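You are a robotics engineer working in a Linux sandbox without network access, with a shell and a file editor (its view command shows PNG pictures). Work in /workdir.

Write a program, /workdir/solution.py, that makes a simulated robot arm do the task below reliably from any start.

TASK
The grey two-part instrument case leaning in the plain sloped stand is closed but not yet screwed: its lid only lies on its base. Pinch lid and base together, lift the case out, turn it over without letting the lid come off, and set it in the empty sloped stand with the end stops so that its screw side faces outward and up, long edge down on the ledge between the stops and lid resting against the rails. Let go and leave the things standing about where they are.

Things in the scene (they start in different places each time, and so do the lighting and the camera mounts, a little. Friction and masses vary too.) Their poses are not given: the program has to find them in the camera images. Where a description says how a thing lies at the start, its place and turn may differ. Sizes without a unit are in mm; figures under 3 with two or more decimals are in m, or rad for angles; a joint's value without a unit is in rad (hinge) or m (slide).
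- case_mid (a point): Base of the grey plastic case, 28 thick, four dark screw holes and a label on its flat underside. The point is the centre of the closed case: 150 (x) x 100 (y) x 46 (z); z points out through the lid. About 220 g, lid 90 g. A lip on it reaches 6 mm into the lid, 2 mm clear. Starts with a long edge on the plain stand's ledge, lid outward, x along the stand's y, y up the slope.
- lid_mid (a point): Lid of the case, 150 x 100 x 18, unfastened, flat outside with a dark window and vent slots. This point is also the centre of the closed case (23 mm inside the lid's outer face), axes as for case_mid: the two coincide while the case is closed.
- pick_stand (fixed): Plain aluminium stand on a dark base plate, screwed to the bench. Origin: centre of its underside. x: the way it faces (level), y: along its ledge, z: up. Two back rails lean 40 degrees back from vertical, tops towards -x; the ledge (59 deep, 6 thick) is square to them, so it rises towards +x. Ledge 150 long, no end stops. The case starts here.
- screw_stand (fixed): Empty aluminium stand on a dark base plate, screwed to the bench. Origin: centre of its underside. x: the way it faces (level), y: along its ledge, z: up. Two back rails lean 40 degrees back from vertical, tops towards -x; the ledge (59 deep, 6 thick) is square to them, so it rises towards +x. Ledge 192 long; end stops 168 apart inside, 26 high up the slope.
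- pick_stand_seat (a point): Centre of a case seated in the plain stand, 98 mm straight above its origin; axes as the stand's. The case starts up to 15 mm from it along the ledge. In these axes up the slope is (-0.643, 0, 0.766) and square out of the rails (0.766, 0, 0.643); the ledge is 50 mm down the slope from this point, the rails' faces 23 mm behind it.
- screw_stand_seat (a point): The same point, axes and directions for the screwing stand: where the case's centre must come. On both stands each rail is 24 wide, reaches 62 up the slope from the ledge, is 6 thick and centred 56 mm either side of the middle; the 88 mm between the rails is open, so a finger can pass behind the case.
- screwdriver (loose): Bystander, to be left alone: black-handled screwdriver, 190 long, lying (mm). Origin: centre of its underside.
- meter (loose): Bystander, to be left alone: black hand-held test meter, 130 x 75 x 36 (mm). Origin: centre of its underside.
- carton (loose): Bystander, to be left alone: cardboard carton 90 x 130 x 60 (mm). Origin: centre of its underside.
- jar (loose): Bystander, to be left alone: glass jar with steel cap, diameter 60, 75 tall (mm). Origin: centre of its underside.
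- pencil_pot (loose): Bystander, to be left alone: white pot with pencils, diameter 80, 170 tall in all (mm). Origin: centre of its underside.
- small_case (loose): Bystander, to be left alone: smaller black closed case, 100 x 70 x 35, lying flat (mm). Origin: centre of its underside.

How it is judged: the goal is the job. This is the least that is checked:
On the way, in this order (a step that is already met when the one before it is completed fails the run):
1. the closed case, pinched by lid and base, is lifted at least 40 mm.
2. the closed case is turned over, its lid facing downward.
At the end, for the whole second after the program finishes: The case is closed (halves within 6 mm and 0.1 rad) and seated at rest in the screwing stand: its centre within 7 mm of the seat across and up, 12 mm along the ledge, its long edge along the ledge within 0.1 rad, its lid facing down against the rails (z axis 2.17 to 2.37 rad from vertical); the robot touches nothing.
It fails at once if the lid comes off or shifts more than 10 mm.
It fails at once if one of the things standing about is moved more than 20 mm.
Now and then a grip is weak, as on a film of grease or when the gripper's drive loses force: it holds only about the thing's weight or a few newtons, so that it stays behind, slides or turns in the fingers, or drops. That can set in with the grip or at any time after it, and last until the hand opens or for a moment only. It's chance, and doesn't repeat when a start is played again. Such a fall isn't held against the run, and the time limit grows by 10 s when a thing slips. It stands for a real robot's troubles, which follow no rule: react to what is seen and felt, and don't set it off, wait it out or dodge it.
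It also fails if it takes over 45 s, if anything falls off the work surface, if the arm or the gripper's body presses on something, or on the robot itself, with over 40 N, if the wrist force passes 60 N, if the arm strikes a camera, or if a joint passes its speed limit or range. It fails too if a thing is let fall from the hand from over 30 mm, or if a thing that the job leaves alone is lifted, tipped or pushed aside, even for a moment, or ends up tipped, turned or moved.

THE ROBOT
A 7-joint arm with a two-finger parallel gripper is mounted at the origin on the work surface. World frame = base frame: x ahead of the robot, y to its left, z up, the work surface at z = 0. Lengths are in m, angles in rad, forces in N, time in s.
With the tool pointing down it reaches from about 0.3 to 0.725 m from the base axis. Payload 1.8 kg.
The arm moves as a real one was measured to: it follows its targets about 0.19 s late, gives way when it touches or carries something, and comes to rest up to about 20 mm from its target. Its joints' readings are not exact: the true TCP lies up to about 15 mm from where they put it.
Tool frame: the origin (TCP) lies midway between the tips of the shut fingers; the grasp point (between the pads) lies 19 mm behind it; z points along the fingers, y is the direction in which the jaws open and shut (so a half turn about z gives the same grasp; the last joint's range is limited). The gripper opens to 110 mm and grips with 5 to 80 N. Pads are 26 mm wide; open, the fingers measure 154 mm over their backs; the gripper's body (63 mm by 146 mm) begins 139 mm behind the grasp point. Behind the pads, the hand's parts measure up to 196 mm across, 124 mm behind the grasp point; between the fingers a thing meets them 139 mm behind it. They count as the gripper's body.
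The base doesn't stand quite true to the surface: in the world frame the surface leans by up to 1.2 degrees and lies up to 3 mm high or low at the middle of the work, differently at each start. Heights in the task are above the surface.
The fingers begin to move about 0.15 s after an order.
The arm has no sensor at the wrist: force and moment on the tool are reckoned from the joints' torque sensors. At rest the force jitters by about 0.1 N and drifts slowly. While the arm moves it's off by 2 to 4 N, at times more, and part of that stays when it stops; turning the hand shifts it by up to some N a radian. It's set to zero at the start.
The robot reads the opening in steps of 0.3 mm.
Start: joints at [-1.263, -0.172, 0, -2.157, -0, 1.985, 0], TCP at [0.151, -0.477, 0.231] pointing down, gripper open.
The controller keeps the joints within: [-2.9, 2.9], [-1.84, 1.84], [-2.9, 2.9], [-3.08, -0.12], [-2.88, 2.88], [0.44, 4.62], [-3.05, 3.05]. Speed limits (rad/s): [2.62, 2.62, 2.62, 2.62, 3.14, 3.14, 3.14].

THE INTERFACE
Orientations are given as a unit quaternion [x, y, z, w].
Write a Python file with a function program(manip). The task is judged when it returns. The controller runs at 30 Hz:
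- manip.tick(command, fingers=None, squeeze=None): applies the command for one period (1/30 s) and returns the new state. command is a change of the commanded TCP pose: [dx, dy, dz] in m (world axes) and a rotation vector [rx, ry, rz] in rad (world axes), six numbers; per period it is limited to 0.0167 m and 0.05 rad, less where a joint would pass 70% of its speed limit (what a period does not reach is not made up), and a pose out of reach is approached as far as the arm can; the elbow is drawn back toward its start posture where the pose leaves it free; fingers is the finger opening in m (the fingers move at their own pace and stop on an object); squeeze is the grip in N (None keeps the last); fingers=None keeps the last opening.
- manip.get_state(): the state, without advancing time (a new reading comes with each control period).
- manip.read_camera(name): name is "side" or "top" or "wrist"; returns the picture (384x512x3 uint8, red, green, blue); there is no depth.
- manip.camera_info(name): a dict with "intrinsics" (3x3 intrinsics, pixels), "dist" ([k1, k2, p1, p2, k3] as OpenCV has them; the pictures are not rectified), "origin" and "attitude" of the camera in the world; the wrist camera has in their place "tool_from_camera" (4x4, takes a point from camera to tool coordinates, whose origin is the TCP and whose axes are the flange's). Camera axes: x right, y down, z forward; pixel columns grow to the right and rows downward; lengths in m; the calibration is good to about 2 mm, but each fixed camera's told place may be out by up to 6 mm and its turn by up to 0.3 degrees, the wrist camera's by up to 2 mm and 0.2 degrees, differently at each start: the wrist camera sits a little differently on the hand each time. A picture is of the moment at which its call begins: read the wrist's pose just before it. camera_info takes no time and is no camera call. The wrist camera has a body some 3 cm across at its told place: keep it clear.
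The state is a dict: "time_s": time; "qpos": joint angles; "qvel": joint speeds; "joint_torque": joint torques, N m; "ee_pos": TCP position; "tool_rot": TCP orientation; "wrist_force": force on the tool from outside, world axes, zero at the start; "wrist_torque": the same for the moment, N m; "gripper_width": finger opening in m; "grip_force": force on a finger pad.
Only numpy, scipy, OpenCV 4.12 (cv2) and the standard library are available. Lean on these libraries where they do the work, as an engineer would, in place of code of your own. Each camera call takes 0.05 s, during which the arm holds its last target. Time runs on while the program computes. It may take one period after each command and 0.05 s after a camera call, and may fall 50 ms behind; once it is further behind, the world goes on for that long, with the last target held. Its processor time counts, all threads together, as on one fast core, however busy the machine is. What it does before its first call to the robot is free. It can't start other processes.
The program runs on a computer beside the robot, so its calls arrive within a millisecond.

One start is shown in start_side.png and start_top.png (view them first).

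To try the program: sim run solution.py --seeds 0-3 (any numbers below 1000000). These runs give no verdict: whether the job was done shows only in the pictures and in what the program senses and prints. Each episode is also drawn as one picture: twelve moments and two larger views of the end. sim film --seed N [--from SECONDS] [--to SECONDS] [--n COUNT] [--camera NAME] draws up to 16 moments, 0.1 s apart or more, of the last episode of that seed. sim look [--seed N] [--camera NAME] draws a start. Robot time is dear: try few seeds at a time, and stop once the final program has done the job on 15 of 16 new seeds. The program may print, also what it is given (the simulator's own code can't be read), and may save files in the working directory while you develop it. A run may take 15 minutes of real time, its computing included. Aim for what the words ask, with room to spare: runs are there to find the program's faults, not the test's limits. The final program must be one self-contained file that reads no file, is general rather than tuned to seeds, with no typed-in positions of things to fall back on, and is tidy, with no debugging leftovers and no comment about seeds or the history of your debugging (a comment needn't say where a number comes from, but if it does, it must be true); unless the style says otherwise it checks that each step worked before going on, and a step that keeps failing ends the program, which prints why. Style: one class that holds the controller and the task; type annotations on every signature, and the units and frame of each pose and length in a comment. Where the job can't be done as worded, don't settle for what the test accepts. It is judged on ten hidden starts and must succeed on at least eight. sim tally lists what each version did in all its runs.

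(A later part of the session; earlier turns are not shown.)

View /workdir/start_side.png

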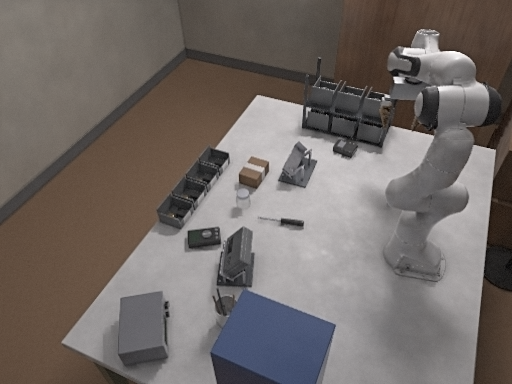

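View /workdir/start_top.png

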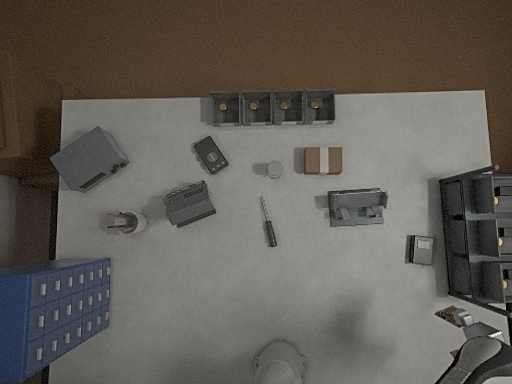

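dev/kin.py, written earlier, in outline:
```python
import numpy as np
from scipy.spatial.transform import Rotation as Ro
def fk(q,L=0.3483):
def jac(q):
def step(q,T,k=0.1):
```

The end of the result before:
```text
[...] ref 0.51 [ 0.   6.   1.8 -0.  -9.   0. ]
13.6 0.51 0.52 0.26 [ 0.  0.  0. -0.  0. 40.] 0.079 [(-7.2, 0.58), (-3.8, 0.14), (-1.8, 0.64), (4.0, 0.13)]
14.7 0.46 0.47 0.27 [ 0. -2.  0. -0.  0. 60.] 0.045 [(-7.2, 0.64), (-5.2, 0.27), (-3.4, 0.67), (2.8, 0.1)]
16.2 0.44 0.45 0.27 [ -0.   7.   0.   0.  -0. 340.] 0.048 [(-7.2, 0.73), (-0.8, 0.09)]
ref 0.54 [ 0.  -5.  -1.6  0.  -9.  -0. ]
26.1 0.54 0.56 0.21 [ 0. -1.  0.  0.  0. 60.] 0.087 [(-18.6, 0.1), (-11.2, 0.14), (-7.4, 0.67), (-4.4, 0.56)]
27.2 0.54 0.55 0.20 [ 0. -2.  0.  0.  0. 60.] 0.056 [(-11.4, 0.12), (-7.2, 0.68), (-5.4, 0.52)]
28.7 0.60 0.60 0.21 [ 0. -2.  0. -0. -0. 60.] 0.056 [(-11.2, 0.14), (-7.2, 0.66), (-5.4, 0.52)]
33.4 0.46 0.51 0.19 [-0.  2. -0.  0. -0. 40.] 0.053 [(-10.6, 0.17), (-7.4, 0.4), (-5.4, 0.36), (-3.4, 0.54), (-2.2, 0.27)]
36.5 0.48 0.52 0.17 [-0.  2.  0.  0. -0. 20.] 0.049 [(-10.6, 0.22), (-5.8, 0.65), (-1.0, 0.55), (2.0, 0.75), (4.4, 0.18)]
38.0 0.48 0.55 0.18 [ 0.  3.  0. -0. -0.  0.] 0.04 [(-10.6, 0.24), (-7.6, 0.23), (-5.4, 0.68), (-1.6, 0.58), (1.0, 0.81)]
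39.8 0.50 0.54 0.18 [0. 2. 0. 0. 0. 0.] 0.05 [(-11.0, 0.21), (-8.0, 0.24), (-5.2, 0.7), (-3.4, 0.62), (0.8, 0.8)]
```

```bash
cd /workdir/dev; cat > ident3.py <<'E'
from kin import *
import pickle,glob
np.set_printoptions(precision=3,suppress=True,linewidth=170)
D=[]
log,sh=pickle.load(open('../data/p1.pkl','rb'));D.append([(l[0],l[3]) for l in log])
for f in sorted(glob.glob('../data/run_*')): D.append([(t[0],t[2]) for t in pickle.load(open(f,'rb'))['ticks']])
# null-space displacement over windows
rows=[]
for d in D:
    Q=np.array([s['qpos'] for c,s in d]);T=np.array([s['time_s'] for c,s in d]);C=np.array([c for c,s in d])
    for i in range(10,len(Q)-20,15):
        m=0;prev=None
        for j in range(i,i+15):
            J=jac((Q[j]+Q[j+1])/2)[2];U,S,V=np.linalg.svd(J);n=V[-1]*np.sign(V[-1][0]-V[-1][2]);m+=n@(Q[j+1]-Q[j])
        q=Q[i+2];sp=np.linalg.norm(C[i-5:i+10],axis=1).mean()
        print(round(T[i],1),q.round(2),'rate %.3f'%(m*2),'q3 %.2f q5 %.2f all %.2f mid %.2f'%(-n[2]*q[2],-n[4]*q[4],n@(Q0-q),(n*(Q0-q))[1:6].sum()),'s %.2f cmd %.3f'%(S[-1],sp)) if d is not D[0] else 0
E
python3 ident3.py
```

```text
1.1 [-1.25 -0.19  0.01 -2.17  0.01  1.99  0.02] rate 0.028 q3 0.01 q5 0.00 all -0.00 mid 0.01 s 0.21 cmd 0.011
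1.6 [-1.15 -0.44  0.12 -2.34  0.12  1.98  0.23] rate 0.113 q3 0.06 q5 0.05 all -0.02 mid 0.13 s 0.21 cmd 0.013
2.1 [-0.98 -0.63  0.23 -2.49  0.28  2.01  0.49] rate 0.222 q3 0.12 q5 0.12 all -0.06 mid 0.28 s 0.21 cmd 0.013
2.6 [-0.77 -0.65  0.35 -2.6   0.43  2.21  0.75] rate 0.254 q3 0.20 q5 0.19 all -0.14 mid 0.39 s 0.20 cmd 0.007
3.1 [-0.65 -0.57  0.38 -2.63  0.47  2.35  0.88] rate 0.186 q3 0.21 q5 0.21 all -0.26 mid 0.39 s 0.20 cmd 0.000
3.6 [-0.59 -0.56  0.32 -2.63  0.44  2.36  0.91] rate 0.207 q3 0.18 q5 0.19 all -0.36 mid 0.34 s 0.21 cmd 0.000
4.1 [-0.52 -0.55  0.25 -2.64  0.38  2.38  0.94] rate 0.198 q3 0.14 q5 0.17 all -0.47 mid 0.28 s 0.21 cmd 0.006
4.8 [-0.44 -0.56  0.21 -2.64  0.33  2.38  0.9 ] rate 0.159 q3 0.11 q5 0.16 all -0.55 mid 0.25 s 0.21 cmd 0.029
5.3 [-0.25 -0.64  0.16 -2.66  0.24  2.35  0.63] rate 0.108 q3 0.08 q5 0.12 all -0.61 mid 0.20 s 0.21 cmd 0.040
5.8 [-0.04 -0.71  0.13 -2.67  0.14  2.32  0.28] rate 0.074 q3 0.07 q5 0.07 all -0.64 mid 0.15 s 0.21 cmd 0.040
6.3 [ 0.17 -0.72  0.11 -2.68  0.04  2.31 -0.07] rate 0.043 q3 0.06 q5 0.02 all -0.67 mid 0.11 s 0.21 cmd 0.040
6.8 [ 0.36 -0.7   0.11 -2.69 -0.04  2.32 -0.42] rate 0.027 q3 0.06 q5 -0.02 all -0.69 mid 0.07 s 0.21 cmd 0.038
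7.3 [ 0.52 -0.6   0.1  -2.69 -0.13  2.39 -0.75] rate 0.008 q3 0.06 q5 -0.06 all -0.73 mid 0.04 s 0.20 cmd 0.022
7.8 [ 0.59 -0.53  0.1  -2.68 -0.17  2.44 -0.92] rate -0.001 q3 0.06 q5 -0.08 all -0.74 mid 0.02 s 0.21 cmd 0.002
8.3 [ 0.59 -0.52  0.1  -2.67 -0.18  2.45 -0.94] rate 0.016 q3 0.06 q5 -0.08 all -0.73 mid 0.02 s 0.20 cmd 0.002
8.9 [ 0.59 -0.5   0.1  -2.69 -0.21  2.52 -0.93] rate 0.056 q3 0.06 q5 -0.11 all -0.55 mid 0.02 s 0.15 cmd 0.009
9.4 [ 0.44 -0.41  0.22 -2.79 -0.44  2.82 -0.72] rate -0.038 q3 0.09 q5 -0.29 all -0.16 mid -0.01 s 0.05 cmd 0.009
9.9 [-0.23 -0.35  0.79 -2.81 -0.93  3.16 -0.22] rate 0.006 q3 0.01 q5 0.66 all 0.38 mid 0.68 s 0.06 cmd 0.007
10.4 [-0.75 -0.54  1.32 -2.81 -0.85  3.41 -0.14] rate 0.245 q3 -0.04 q5 0.61 all 0.48 mid 0.64 s 0.07 cmd 0.000
10.9 [-0.75 -0.56  1.34 -2.83 -0.75  3.42 -0.21] rate 0.195 q3 -0.06 q5 0.54 all 0.35 mid 0.56 s 0.07 cmd 0.001
11.4 [-0.75 -0.56  1.36 -2.84 -0.67  3.44 -0.28] rate 0.142 q3 -0.08 q5 0.49 all 0.24 mid 0.49 s 0.07 cmd 0.001
11.9 [-0.74 -0.55  1.37 -2.85 -0.63  3.44 -0.32] rate 0.113 q3 -0.09 q5 0.46 all 0.17 mid 0.44 s 0.07 cmd 0.000
12.4 [-0.73 -0.55  1.37 -2.86 -0.59  3.44 -0.35] rate 0.094 q3 -0.09 q5 0.43 all 0.11 mid 0.40 s 0.07 cmd 0.000
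12.9 [-0.73 -0.54  1.37 -2.86 -0.55  3.44 -0.38] rate 0.079 q3 -0.10 q5 0.41 all 0.06 mid 0.37 s 0.07 cmd 0.000
13.4 [-0.72 -0.53  1.37 -2.87 -0.52  3.44 -0.41] rate 0.064 q3 -0.10 q5 0.39 all 0.02 mid 0.34 s 0.07 cmd 0.001
14.0 [-0.65 -0.52  1.31 -2.88 -0.51  3.41 -0.43] rate 0.056 q3 -0.09 q5 0.39 all -0.05 mid 0.30 s 0.06 cmd 0.001
14.5 [-0.54 -0.5   1.21 -2.9  -0.51  3.36 -0.45] rate 0.013 q3 0.28 q5 -0.39 all 0.24 mid 0.02 s 0.06 cmd 0.004
15.0 [-0.11 -0.42  0.75 -2.85 -0.47  3.11 -0.61] rate 0.039 q3 0.37 q5 -0.29 all -0.00 mid 0.20 s 0.11 cmd 0.006
15.5 [ 0.23 -0.4   0.42 -2.75 -0.3   2.86 -0.83] rate 0.080 q3 0.23 q5 -0.17 all -0.23 mid 0.14 s 0.13 cmd 0.002
16.1 [ 0.28 -0.4   0.36 -2.73 -0.28  2.81 -0.85] rate 0.066 q3 0.19 q5 -0.16 all -0.27 mid 0.10 s 0.14 cmd 0.017
16.6 [ 0.28 -0.43  0.29 -2.75 -0.19  2.81 -0.71] rate 0.081 q3 0.14 q5 -0.12 all -0.25 mid 0.05 s 0.17 cmd 0.036
17.1 [ 0.23 -0.54  0.21 -2.82 -0.03  2.81 -0.44] rate 0.041 q3 0.10 q5 -0.02 all -0.28 mid 0.06 s 0.17 cmd 0.040
17.6 [ 0.13 -0.6   0.15 -2.87  0.13  2.8  -0.14] rate 0.024 q3 0.07 q5 0.08 all -0.35 mid 0.09 s 0.17 cmd 0.040
18.1 [ 0.01 -0.62  0.1  -2.89  0.28  2.8   0.15] rate 0.033 q3 0.05 q5 0.18 all -0.44 mid 0.12 s 0.15 cmd 0.040
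18.6 [-0.11 -0.59  0.05 -2.89  0.43  2.8   0.44] rate 0.056 q3 0.03 q5 0.25 all -0.56 mid 0.14 s 0.14 cmd 0.033
19.1 [-0.18 -0.51 -0.   -2.85  0.53  2.8   0.67] rate 0.061 q3 -0.00 q5 0.29 all -0.63 mid 0.15 s 0.14 cmd 0.010
19.6 [-0.19 -0.48 -0.02 -2.83  0.54  2.8   0.75] rate 0.067 q3 -0.01 q5 0.30 all -0.66 mid 0.15 s 0.14 cmd 0.003
20.1 [-0.19 -0.46 -0.02 -2.78  0.52  2.8   0.81] rate 0.047 q3 -0.01 q5 0.28 all -0.69 mid 0.15 s 0.15 cmd 0.000
20.6 [-0.19 -0.45 -0.03 -2.78  0.49  2.8   0.83] rate 0.107 q3 -0.02 q5 0.28 all -0.69 mid 0.14 s 0.13 cmd 0.002
21.1 [-0.09 -0.44 -0.12 -2.82  0.54  2.9   0.77] rate 0.093 q3 -0.05 q5 0.38 all -0.54 mid 0.17 s 0.06 cmd 0.006
21.6 [ 0.3  -0.42 -0.46 -2.89  0.76  3.14  0.52] rate 0.112 q3 -0.01 q5 -0.56 all -0.48 mid -0.53 s 0.05 cmd 0.005
22.1 [ 0.72 -0.47 -0.87 -2.93  0.78  3.36  0.43] rate 0.025 q3 -0.02 q5 -0.57 all -0.68 mid -0.57 s 0.05 cmd 0.001
22.6 [ 0.73 -0.5  -0.89 -2.93  0.77  3.36  0.42] rate 0.009 q3 -0.02 q5 -0.57 all -0.68 mid -0.57 s 0.05 cmd 0.001
23.1 [ 0.73 -0.5  -0.89 -2.93  0.77  3.36  0.41] rate -0.010 q3 -0.02 q5 -0.57 all -0.71 mid -0.58 s 0.05 cmd 0.000
23.7 [ 0.75 -0.5  -0.93 -2.93  0.75  3.38  0.41] rate 0.026 q3 -0.05 q5 -0.53 all -0.87 mid -0.67 s 0.06 cmd 0.002
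24.2 [ 0.97 -0.53 -1.16 -2.93  0.68  3.49  0.42] rate 0.016 q3 -0.02 q5 -0.47 all -0.83 mid -0.66 s 0.06 cmd 0.001
24.7 [ 1.09 -0.56 -1.28 -2.93  0.64  3.54  0.43] rate -0.004 q3 -0.02 q5 -0.44 all -0.83 mid -0.65 s 0.06 cmd 0.001
25.2 [ 1.1  -0.56 -1.3  -2.93  0.64  3.55  0.44] rate -0.006 q3 0.00 q5 -0.43 all -0.77 mid -0.64 s 0.07 cmd 0.000
25.7 [ 1.14 -0.57 -1.35 -2.94  0.62  3.58  0.44] rate 0.002 q3 0.01 q5 -0.41 all -0.75 mid -0.64 s 0.07 cmd 0.000
26.3 [ 1.15 -0.59 -1.36 -2.94  0.61  3.59  0.44] rate -0.002 q3 0.02 q5 -0.41 all -0.73 mid -0.63 s 0.07 cmd 0.000
26.8 [ 1.16 -0.59 -1.37 -2.93  0.6   3.59  0.44] rate 0.009 q3 -0.02 q5 -0.41 all -0.83 mid -0.65 s 0.07 cmd 0.001
27.3 [ 1.03 -0.56 -1.2  -2.93  0.67  3.52  0.44] rate -0.081 q3 -0.32 q5 0.50 all -0.56 mid -0.04 s 0.05 cmd 0.008
27.8 [ 0.21 -0.45 -0.38 -2.91  0.73  3.1   0.56] rate -0.050 q3 -0.20 q5 0.43 all -0.81 mid 0.07 s 0.14 cmd 0.008
28.3 [-0.21 -0.54 -0.05 -2.85  0.44  2.75  0.84] rate 0.034 q3 -0.02 q5 0.24 all -0.75 mid 0.11 s 0.19 cmd 0.007
28.8 [-0.29 -0.62  0.   -2.78  0.32  2.54  0.95] rate 0.064 q3 0.00 q5 0.17 all -0.77 mid 0.10 s 0.19 cmd 0.003
1.2 [-1.25 -0.18  0.01 -2.17 -0.    1.99 -0.03] rate 0.026 q3 0.00 q5 -0.00 all 0.00 mid 0.00 s 0.21 cmd 0.023
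1.7 [-1.12 -0.42  0.05 -2.35  0.04  1.97 -0.24] rate 0.062 q3 0.03 q5 0.02 all 0.04 mid 0.05 s 0.22 cmd 0.036
2.2 [-0.86 -0.7   0.12 -2.53  0.11  1.95 -0.47] rate 0.133 q3 0.06 q5 0.05 all 0.09 mid 0.16 s 0.21 cmd 0.037
2.7 [-0.54 -0.81  0.22 -2.6   0.17  1.97 -0.62] rate 0.189 q3 0.11 q5 0.08 all 0.07 mid 0.27 s 0.21 cmd 0.037
3.2 [-0.25 -0.71  0.33 -2.59  0.18  2.16 -0.76] rate 0.197 q3 0.19 q5 0.07 all -0.06 mid 0.33 s 0.19 cmd 0.036
3.7 [-0.08 -0.42  0.43 -2.45  0.05  2.35 -0.9 ] rate 0.210 q3 0.29 q5 0.01 all -0.33 mid 0.32 s 0.17 cmd 0.023
4.2 [ 0.   -0.19  0.46 -2.32 -0.11  2.43 -0.95] rate 0.157 q3 0.31 q5 -0.02 all -0.45 mid 0.30 s 0.18 cmd 0.003
4.7 [ 0.06 -0.17  0.4  -2.3  -0.15  2.43 -0.95] rate 0.163 q3 0.27 q5 -0.03 all -0.54 mid 0.25 s 0.18 cmd 0.000
5.2 [ 0.11 -0.17  0.35 -2.3  -0.17  2.43 -0.95] rate 0.141 q3 0.24 q5 -0.03 all -0.62 mid 0.22 s 0.19 cmd 0.001
5.9 [ 0.16 -0.17  0.3  -2.3  -0.17  2.43 -0.92] rate 0.155 q3 0.20 q5 -0.04 all -0.64 mid 0.16 s 0.20 cmd 0.022
6.4 [ 0.16 -0.28  0.22 -2.37 -0.13  2.43 -0.67] rate 0.095 q3 0.13 q5 -0.05 all -0.60 mid 0.09 s 0.21 cmd 0.038
6.9 [ 0.07 -0.48  0.15 -2.51 -0.04  2.38 -0.3 ] rate 0.065 q3 0.08 q5 -0.02 all -0.60 mid 0.07 s 0.21 cmd 0.040
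7.4 [-0.06 -0.64  0.1  -2.63  0.03  2.34  0.06] rate 0.056 q3 0.05 q5 0.02 all -0.62 mid 0.06 s 0.21 cmd 0.040
7.9 [-0.24 -0.75  0.05 -2.72  0.09  2.33  0.39] rate 0.035 q3 0.02 q5 0.05 all -0.66 mid 0.05 s 0.19 cmd 0.040
8.4 [-0.43 -0.77 -0.01 -2.78  0.15  2.33  0.69] rate 0.016 q3 -0.00 q5 0.08 all -0.68 mid 0.03 s 0.19 cmd 0.028
8.9 [-0.56 -0.73 -0.04 -2.8   0.19  2.36  0.88] rate 0.016 q3 -0.02 q5 0.10 all -0.69 mid 0.03 s 0.19 cmd 0.005
9.5 [-0.57 -0.72 -0.05 -2.8   0.19  2.37  0.91] rate -0.003 q3 -0.03 q5 0.11 all -0.68 mid 0.03 s 0.18 cmd 0.004
10.0 [-0.56 -0.69 -0.06 -2.87  0.24  2.53  0.9 ] rate 0.004 q3 -0.03 q5 0.16 all -0.62 mid 0.03 s 0.13 cmd 0.009
10.5 [-0.38 -0.58 -0.21 -2.98  0.4   2.89  0.76] rate 0.033 q3 -0.03 q5 0.31 all -0.16 mid 0.21 s 0.05 cmd 0.009
11.0 [ 0.27 -0.48 -0.83 -3.01  0.54  3.33  0.55] rate 0.109 q3 -0.02 q5 -0.40 all -0.48 mid -0.47 s 0.05 cmd 0.003
11.5 [ 0.53 -0.48 -1.1  -3.01  0.5   3.46  0.54] rate -0.006 q3 -0.03 q5 -0.37 all -0.55 mid -0.46 s 0.05 cmd 0.001
12.0 [ 0.5  -0.49 -1.06 -3.01  0.5   3.46  0.54] rate -0.016 q3 -0.04 q5 -0.37 all -0.56 mid -0.47 s 0.05 cmd 0.001
12.5 [ 0.47 -0.49 -1.04 -3.02  0.5   3.46  0.53] rate -0.001 q3 -0.03 q5 -0.37 all -0.54 mid -0.46 s 0.05 cmd 0.001
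13.0 [ 0.47 -0.49 -1.04 -3.02  0.5   3.45  0.53] rate -0.002 q3 -0.02 q5 -0.37 all -0.52 mid -0.45 s 0.05 cmd 0.000
13.5 [ 0.47 -0.5  -1.03 -3.02  0.5   3.44  0.53] rate -0.009 q3 -0.01 q5 -0.38 all -0.48 mid -0.42 s 0.05 cmd 0.001
14.2 [ 0.34 -0.5  -0.9  -3.03  0.54  3.39  0.53] rate 0.025 q3 0.05 q5 -0.42 all -0.27 mid -0.32 s 0.05 cmd 0.002
14.8 [ 0.12 -0.52 -0.66 -3.05  0.6   3.31  0.52] rate -0.009 q3 -0.17 q5 0.47 all -0.24 mid 0.14 s 0.06 cmd 0.003
15.3 [-0.2  -0.52 -0.31 -3.01  0.61  3.1   0.59] rate -0.054 q3 -0.15 q5 0.39 all -0.58 mid 0.07 s 0.13 cmd 0.007
15.8 [-0.5  -0.58 -0.03 -2.9   0.44  2.81  0.8 ] rate 0.026 q3 -0.02 q5 0.26 all -0.54 mid 0.13 s 0.17 cmd 0.004
16.4 [-0.55 -0.6   0.01 -2.84  0.38  2.71  0.87] rate 0.041 q3 0.01 q5 0.24 all -0.52 mid 0.14 s 0.15 cmd 0.003
16.9 [-0.5  -0.58 -0.04 -2.92  0.41  2.84  0.83] rate 0.031 q3 -0.01 q5 0.31 all -0.38 mid 0.17 s 0.07 cmd 0.006
17.4 [-0.14 -0.49 -0.38 -3.01  0.57  3.16  0.62] rate 0.130 q3 -0.01 q5 -0.43 all -0.34 mid -0.44 s 0.05 cmd 0.004
17.9 [ 0.27 -0.48 -0.8  -3.04  0.58  3.4   0.53] rate 0.015 q3 -0.04 q5 -0.43 all -0.58 mid -0.50 s 0.05 cmd 0.000
18.4 [ 0.32 -0.49 -0.87 -3.04  0.56  3.42  0.53] rate 0.008 q3 -0.05 q5 -0.41 all -0.61 mid -0.50 s 0.05 cmd 0.000
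18.9 [ 0.35 -0.49 -0.89 -3.04  0.55  3.44  0.53] rate 0.000 q3 -0.05 q5 -0.41 all -0.61 mid -0.50 s 0.05 cmd 0.000
19.4 [ 0.35 -0.49 -0.9  -3.04  0.55  3.44  0.53] rate -0.039 q3 0.05 q5 -0.43 all -0.23 mid -0.31 s 0.05 cmd 0.003
19.9 [-0.05 -0.49 -0.46 -3.03  0.62  3.22  0.56] rate -0.128 q3 -0.22 q5 0.41 all -0.67 mid 0.00 s 0.12 cmd 0.009
20.4 [-0.54 -0.62 -0.02 -2.96  0.45  2.79  0.76] rate 0.001 q3 -0.01 q5 0.26 all -0.52 mid 0.14 s 0.17 cmd 0.009
20.9 [-0.66 -0.72  0.06 -2.84  0.32  2.46  0.89] rate 0.055 q3 0.03 q5 0.17 all -0.52 mid 0.14 s 0.19 cmd 0.004
21.4 [-0.67 -0.73  0.06 -2.79  0.26  2.37  0.93] rate 0.040 q3 0.03 q5 0.14 all -0.55 mid 0.13 s 0.19 cmd 0.001
21.9 [-0.67 -0.73  0.06 -2.79  0.24  2.37  0.95] rate 0.049 q3 0.03 q5 0.13 all -0.57 mid 0.12 s 0.19 cmd 0.000
22.6 [-0.66 -0.73  0.05 -2.79  0.23  2.37  0.96] rate 0.078 q3 0.03 q5 0.12 all -0.58 mid 0.11 s 0.19 cmd 0.003
23.1 [-0.62 -0.7   0.01 -2.84  0.23  2.48  0.96] rate 0.047 q3 0.00 q5 0.15 all -0.60 mid 0.07 s 0.14 cmd 0.009
23.6 [-0.45 -0.58 -0.13 -2.95  0.38  2.82  0.81] rate 0.036 q3 -0.04 q5 0.29 all -0.39 mid 0.12 s 0.06 cmd 0.008
24.1 [ 0.14 -0.47 -0.7  -2.98  0.6   3.22  0.51] rate 0.100 q3 0.01 q5 -0.44 all -0.41 mid -0.47 s 0.06 cmd 0.005
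24.6 [ 0.61 -0.5  -1.19 -2.98  0.56  3.44  0.44] rate 0.013 q3 0.02 q5 -0.41 all -0.51 mid -0.45 s 0.06 cmd 0.001
25.1 [ 0.61 -0.52 -1.19 -2.98  0.55  3.44  0.43] rate -0.003 q3 0.02 q5 -0.41 all -0.53 mid -0.45 s 0.06 cmd 0.001
25.6 [ 0.58 -0.53 -1.16 -2.98  0.55  3.44  0.43] rate -0.003 q3 0.01 q5 -0.41 all -0.53 mid -0.46 s 0.06 cmd 0.000
26.1 [ 0.57 -0.52 -1.16 -2.98  0.55  3.44  0.43] rate -0.035 q3 0.03 q5 -0.42 all -0.48 mid -0.41 s 0.06 cmd 0.001
26.8 [ 0.41 -0.52 -1.   -3.    0.57  3.37  0.43] rate -0.019 q3 0.10 q5 -0.44 all -0.20 mid -0.27 s 0.06 cmd 0.001
27.3 [ 0.21 -0.52 -0.82 -3.01  0.59  3.28  0.43] rate -0.037 q3 -0.23 q5 0.45 all -0.33 mid 0.05 s 0.07 cmd 0.003
27.8 [-0.13 -0.52 -0.45 -2.97  0.57  3.08  0.54] rate -0.028 q3 -0.22 q5 0.36 all -0.69 mid -0.01 s 0.13 cmd 0.007
28.3 [-0.42 -0.53 -0.16 -2.86  0.4   2.82  0.77] rate 0.004 q3 -0.08 q5 0.23 all -0.66 mid 0.04 s 0.16 cmd 0.003
28.9 [-0.47 -0.54 -0.11 -2.81  0.35  2.73  0.83] rate 0.015 q3 -0.06 q5 0.20 all -0.64 mid 0.06 s 0.17 cmd 0.012
29.4 [-0.43 -0.56 -0.08 -2.81  0.28  2.72  0.75] rate 0.025 q3 -0.04 q5 0.17 all -0.60 mid 0.08 s 0.18 cmd 0.034
29.9 [-0.28 -0.61 -0.02 -2.82  0.16  2.72  0.52] rate 0.018 q3 -0.01 q5 0.10 all -0.56 mid 0.08 s 0.19 cmd 0.040
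30.4 [-0.11 -0.61  0.03 -2.82  0.03  2.72  0.24] rate 0.009 q3 0.01 q5 0.02 all -0.57 mid 0.06 s 0.19 cmd 0.040
30.9 [ 0.03 -0.52  0.07 -2.75 -0.12  2.73 -0.04] rate -0.002 q3 0.04 q5 -0.06 all -0.64 mid 0.04 s 0.18 cmd 0.040
31.4 [ 0.14 -0.36  0.12 -2.63 -0.27  2.76 -0.35] rate 0.004 q3 0.08 q5 -0.09 all -0.78 mid 0.05 s 0.15 cmd 0.036
31.9 [ 0.21 -0.19  0.16 -2.49 -0.41  2.76 -0.62] rate 0.024 q3 0.11 q5 -0.08 all -0.86 mid 0.07 s 0.15 cmd 0.015
32.4 [ 0.23 -0.12  0.16 -2.42 -0.46  2.76 -0.72] rate 0.005 q3 0.11 q5 -0.08 all -0.88 mid 0.06 s 0.15 cmd 0.001
32.9 [ 0.24 -0.11  0.16 -2.4  -0.46  2.76 -0.73] rate 0.029 q3 0.11 q5 -0.07 all -0.89 mid 0.07 s 0.15 cmd 0.000
33.4 [ 0.25 -0.11  0.15 -2.4  -0.46  2.76 -0.73] rate 0.045 q3 0.10 q5 -0.07 all -0.91 mid 0.07 s 0.14 cmd 0.001
34.1 [ 0.26 -0.09  0.15 -2.4  -0.56  2.78 -0.66] rate 0.084 q3 0.10 q5 -0.04 all -0.95 mid 0.09 s 0.11 cmd 0.005
34.6 [ 0.23 -0.05  0.15 -2.43 -0.92  2.86 -0.31] rate 0.029 q3 0.10 q5 -0.01 all -0.95 mid 0.10 s 0.10 cmd 0.005
35.1 [ 0.22 -0.    0.15 -2.43 -1.31  2.88  0.07] rate 0.001 q3 0.10 q5 0.01 all -0.94 mid 0.11 s 0.10 cmd 0.002
35.6 [ 0.23  0.02  0.15 -2.43 -1.43  2.88  0.19] rate 0.056 q3 0.10 q5 0.01 all -0.94 mid 0.11 s 0.10 cmd 0.001
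36.1 [ 0.25  0.02  0.13 -2.42 -1.43  2.88  0.19] rate 0.060 q3 0.09 q5 0.02 all -0.97 mid 0.09 s 0.10 cmd 0.000
36.6 [ 0.27  0.02  0.11 -2.42 -1.43  2.88  0.19] rate 0.043 q3 0.07 q5 0.03 all -1.00 mid 0.08 s 0.10 cmd 0.001
37.1 [ 0.28  0.05  0.09 -2.41 -1.48  2.88  0.24] rate 0.035 q3 0.06 q5 0.05 all -1.02 mid 0.06 s 0.10 cmd 0.002
37.6 [ 0.3   0.1   0.07 -2.39 -1.6   2.88  0.36] rate 0.023 q3 0.05 q5 0.05 all -1.05 mid 0.05 s 0.10 cmd 0.001
38.2 [ 0.31  0.12  0.07 -2.38 -1.63  2.88  0.39] rate 0.013 q3 0.05 q5 0.05 all -1.07 mid 0.04 s 0.10 cmd 0.000
38.7 [ 0.31  0.12  0.06 -2.38 -1.65  2.88  0.41] rate 0.006 q3 0.04 q5 0.05 all -1.09 mid 0.02 s 0.10 cmd 0.000
39.2 [ 0.31  0.13  0.06 -2.37 -1.7   2.88  0.45] rate 0.001 q3 0.04 q5 0.04 all -1.10 mid 0.01 s 0.10 cmd 0.000
39.7 [ 0.32  0.13  0.06 -2.37 -1.72  2.88  0.47] rate 0.001 q3 0.04 q5 0.04 all -1.10 mid 0.01 s 0.10 cmd 0.000
40.2 [ 0.32  0.13  0.06 -2.36 -1.72  2.88  0.47] rate 0.000 q3 0.04 q5 0.04 all -1.10 mid 0.01 s 0.10 cmd 0.000
40.7 [ 0.32  0.14  0.06 -2.36 -1.72  2.88  0.47] rate 0.045 q3 0.04 q5 0.11 all -0.99 mid 0.10 s 0.10 cmd 0.005
41.2 [ 0.32  0.07  0.06 -2.39 -1.25  2.89  0.02] rate 0.088 q3 0.04 q5 -0.09 all -1.14 mid -0.03 s 0.12 cmd 0.008
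41.7 [ 0.37 -0.07  0.06 -2.44 -0.65  2.79 -0.52] rate -0.012 q3 0.04 q5 -0.13 all -1.10 mid -0.05 s 0.20 cmd 0.008
42.2 [ 0.43 -0.18  0.03 -2.4  -0.36  2.57 -0.77] rate -0.014 q3 0.02 q5 -0.08 all -1.08 mid -0.03 s 0.21 cmd 0.003
```

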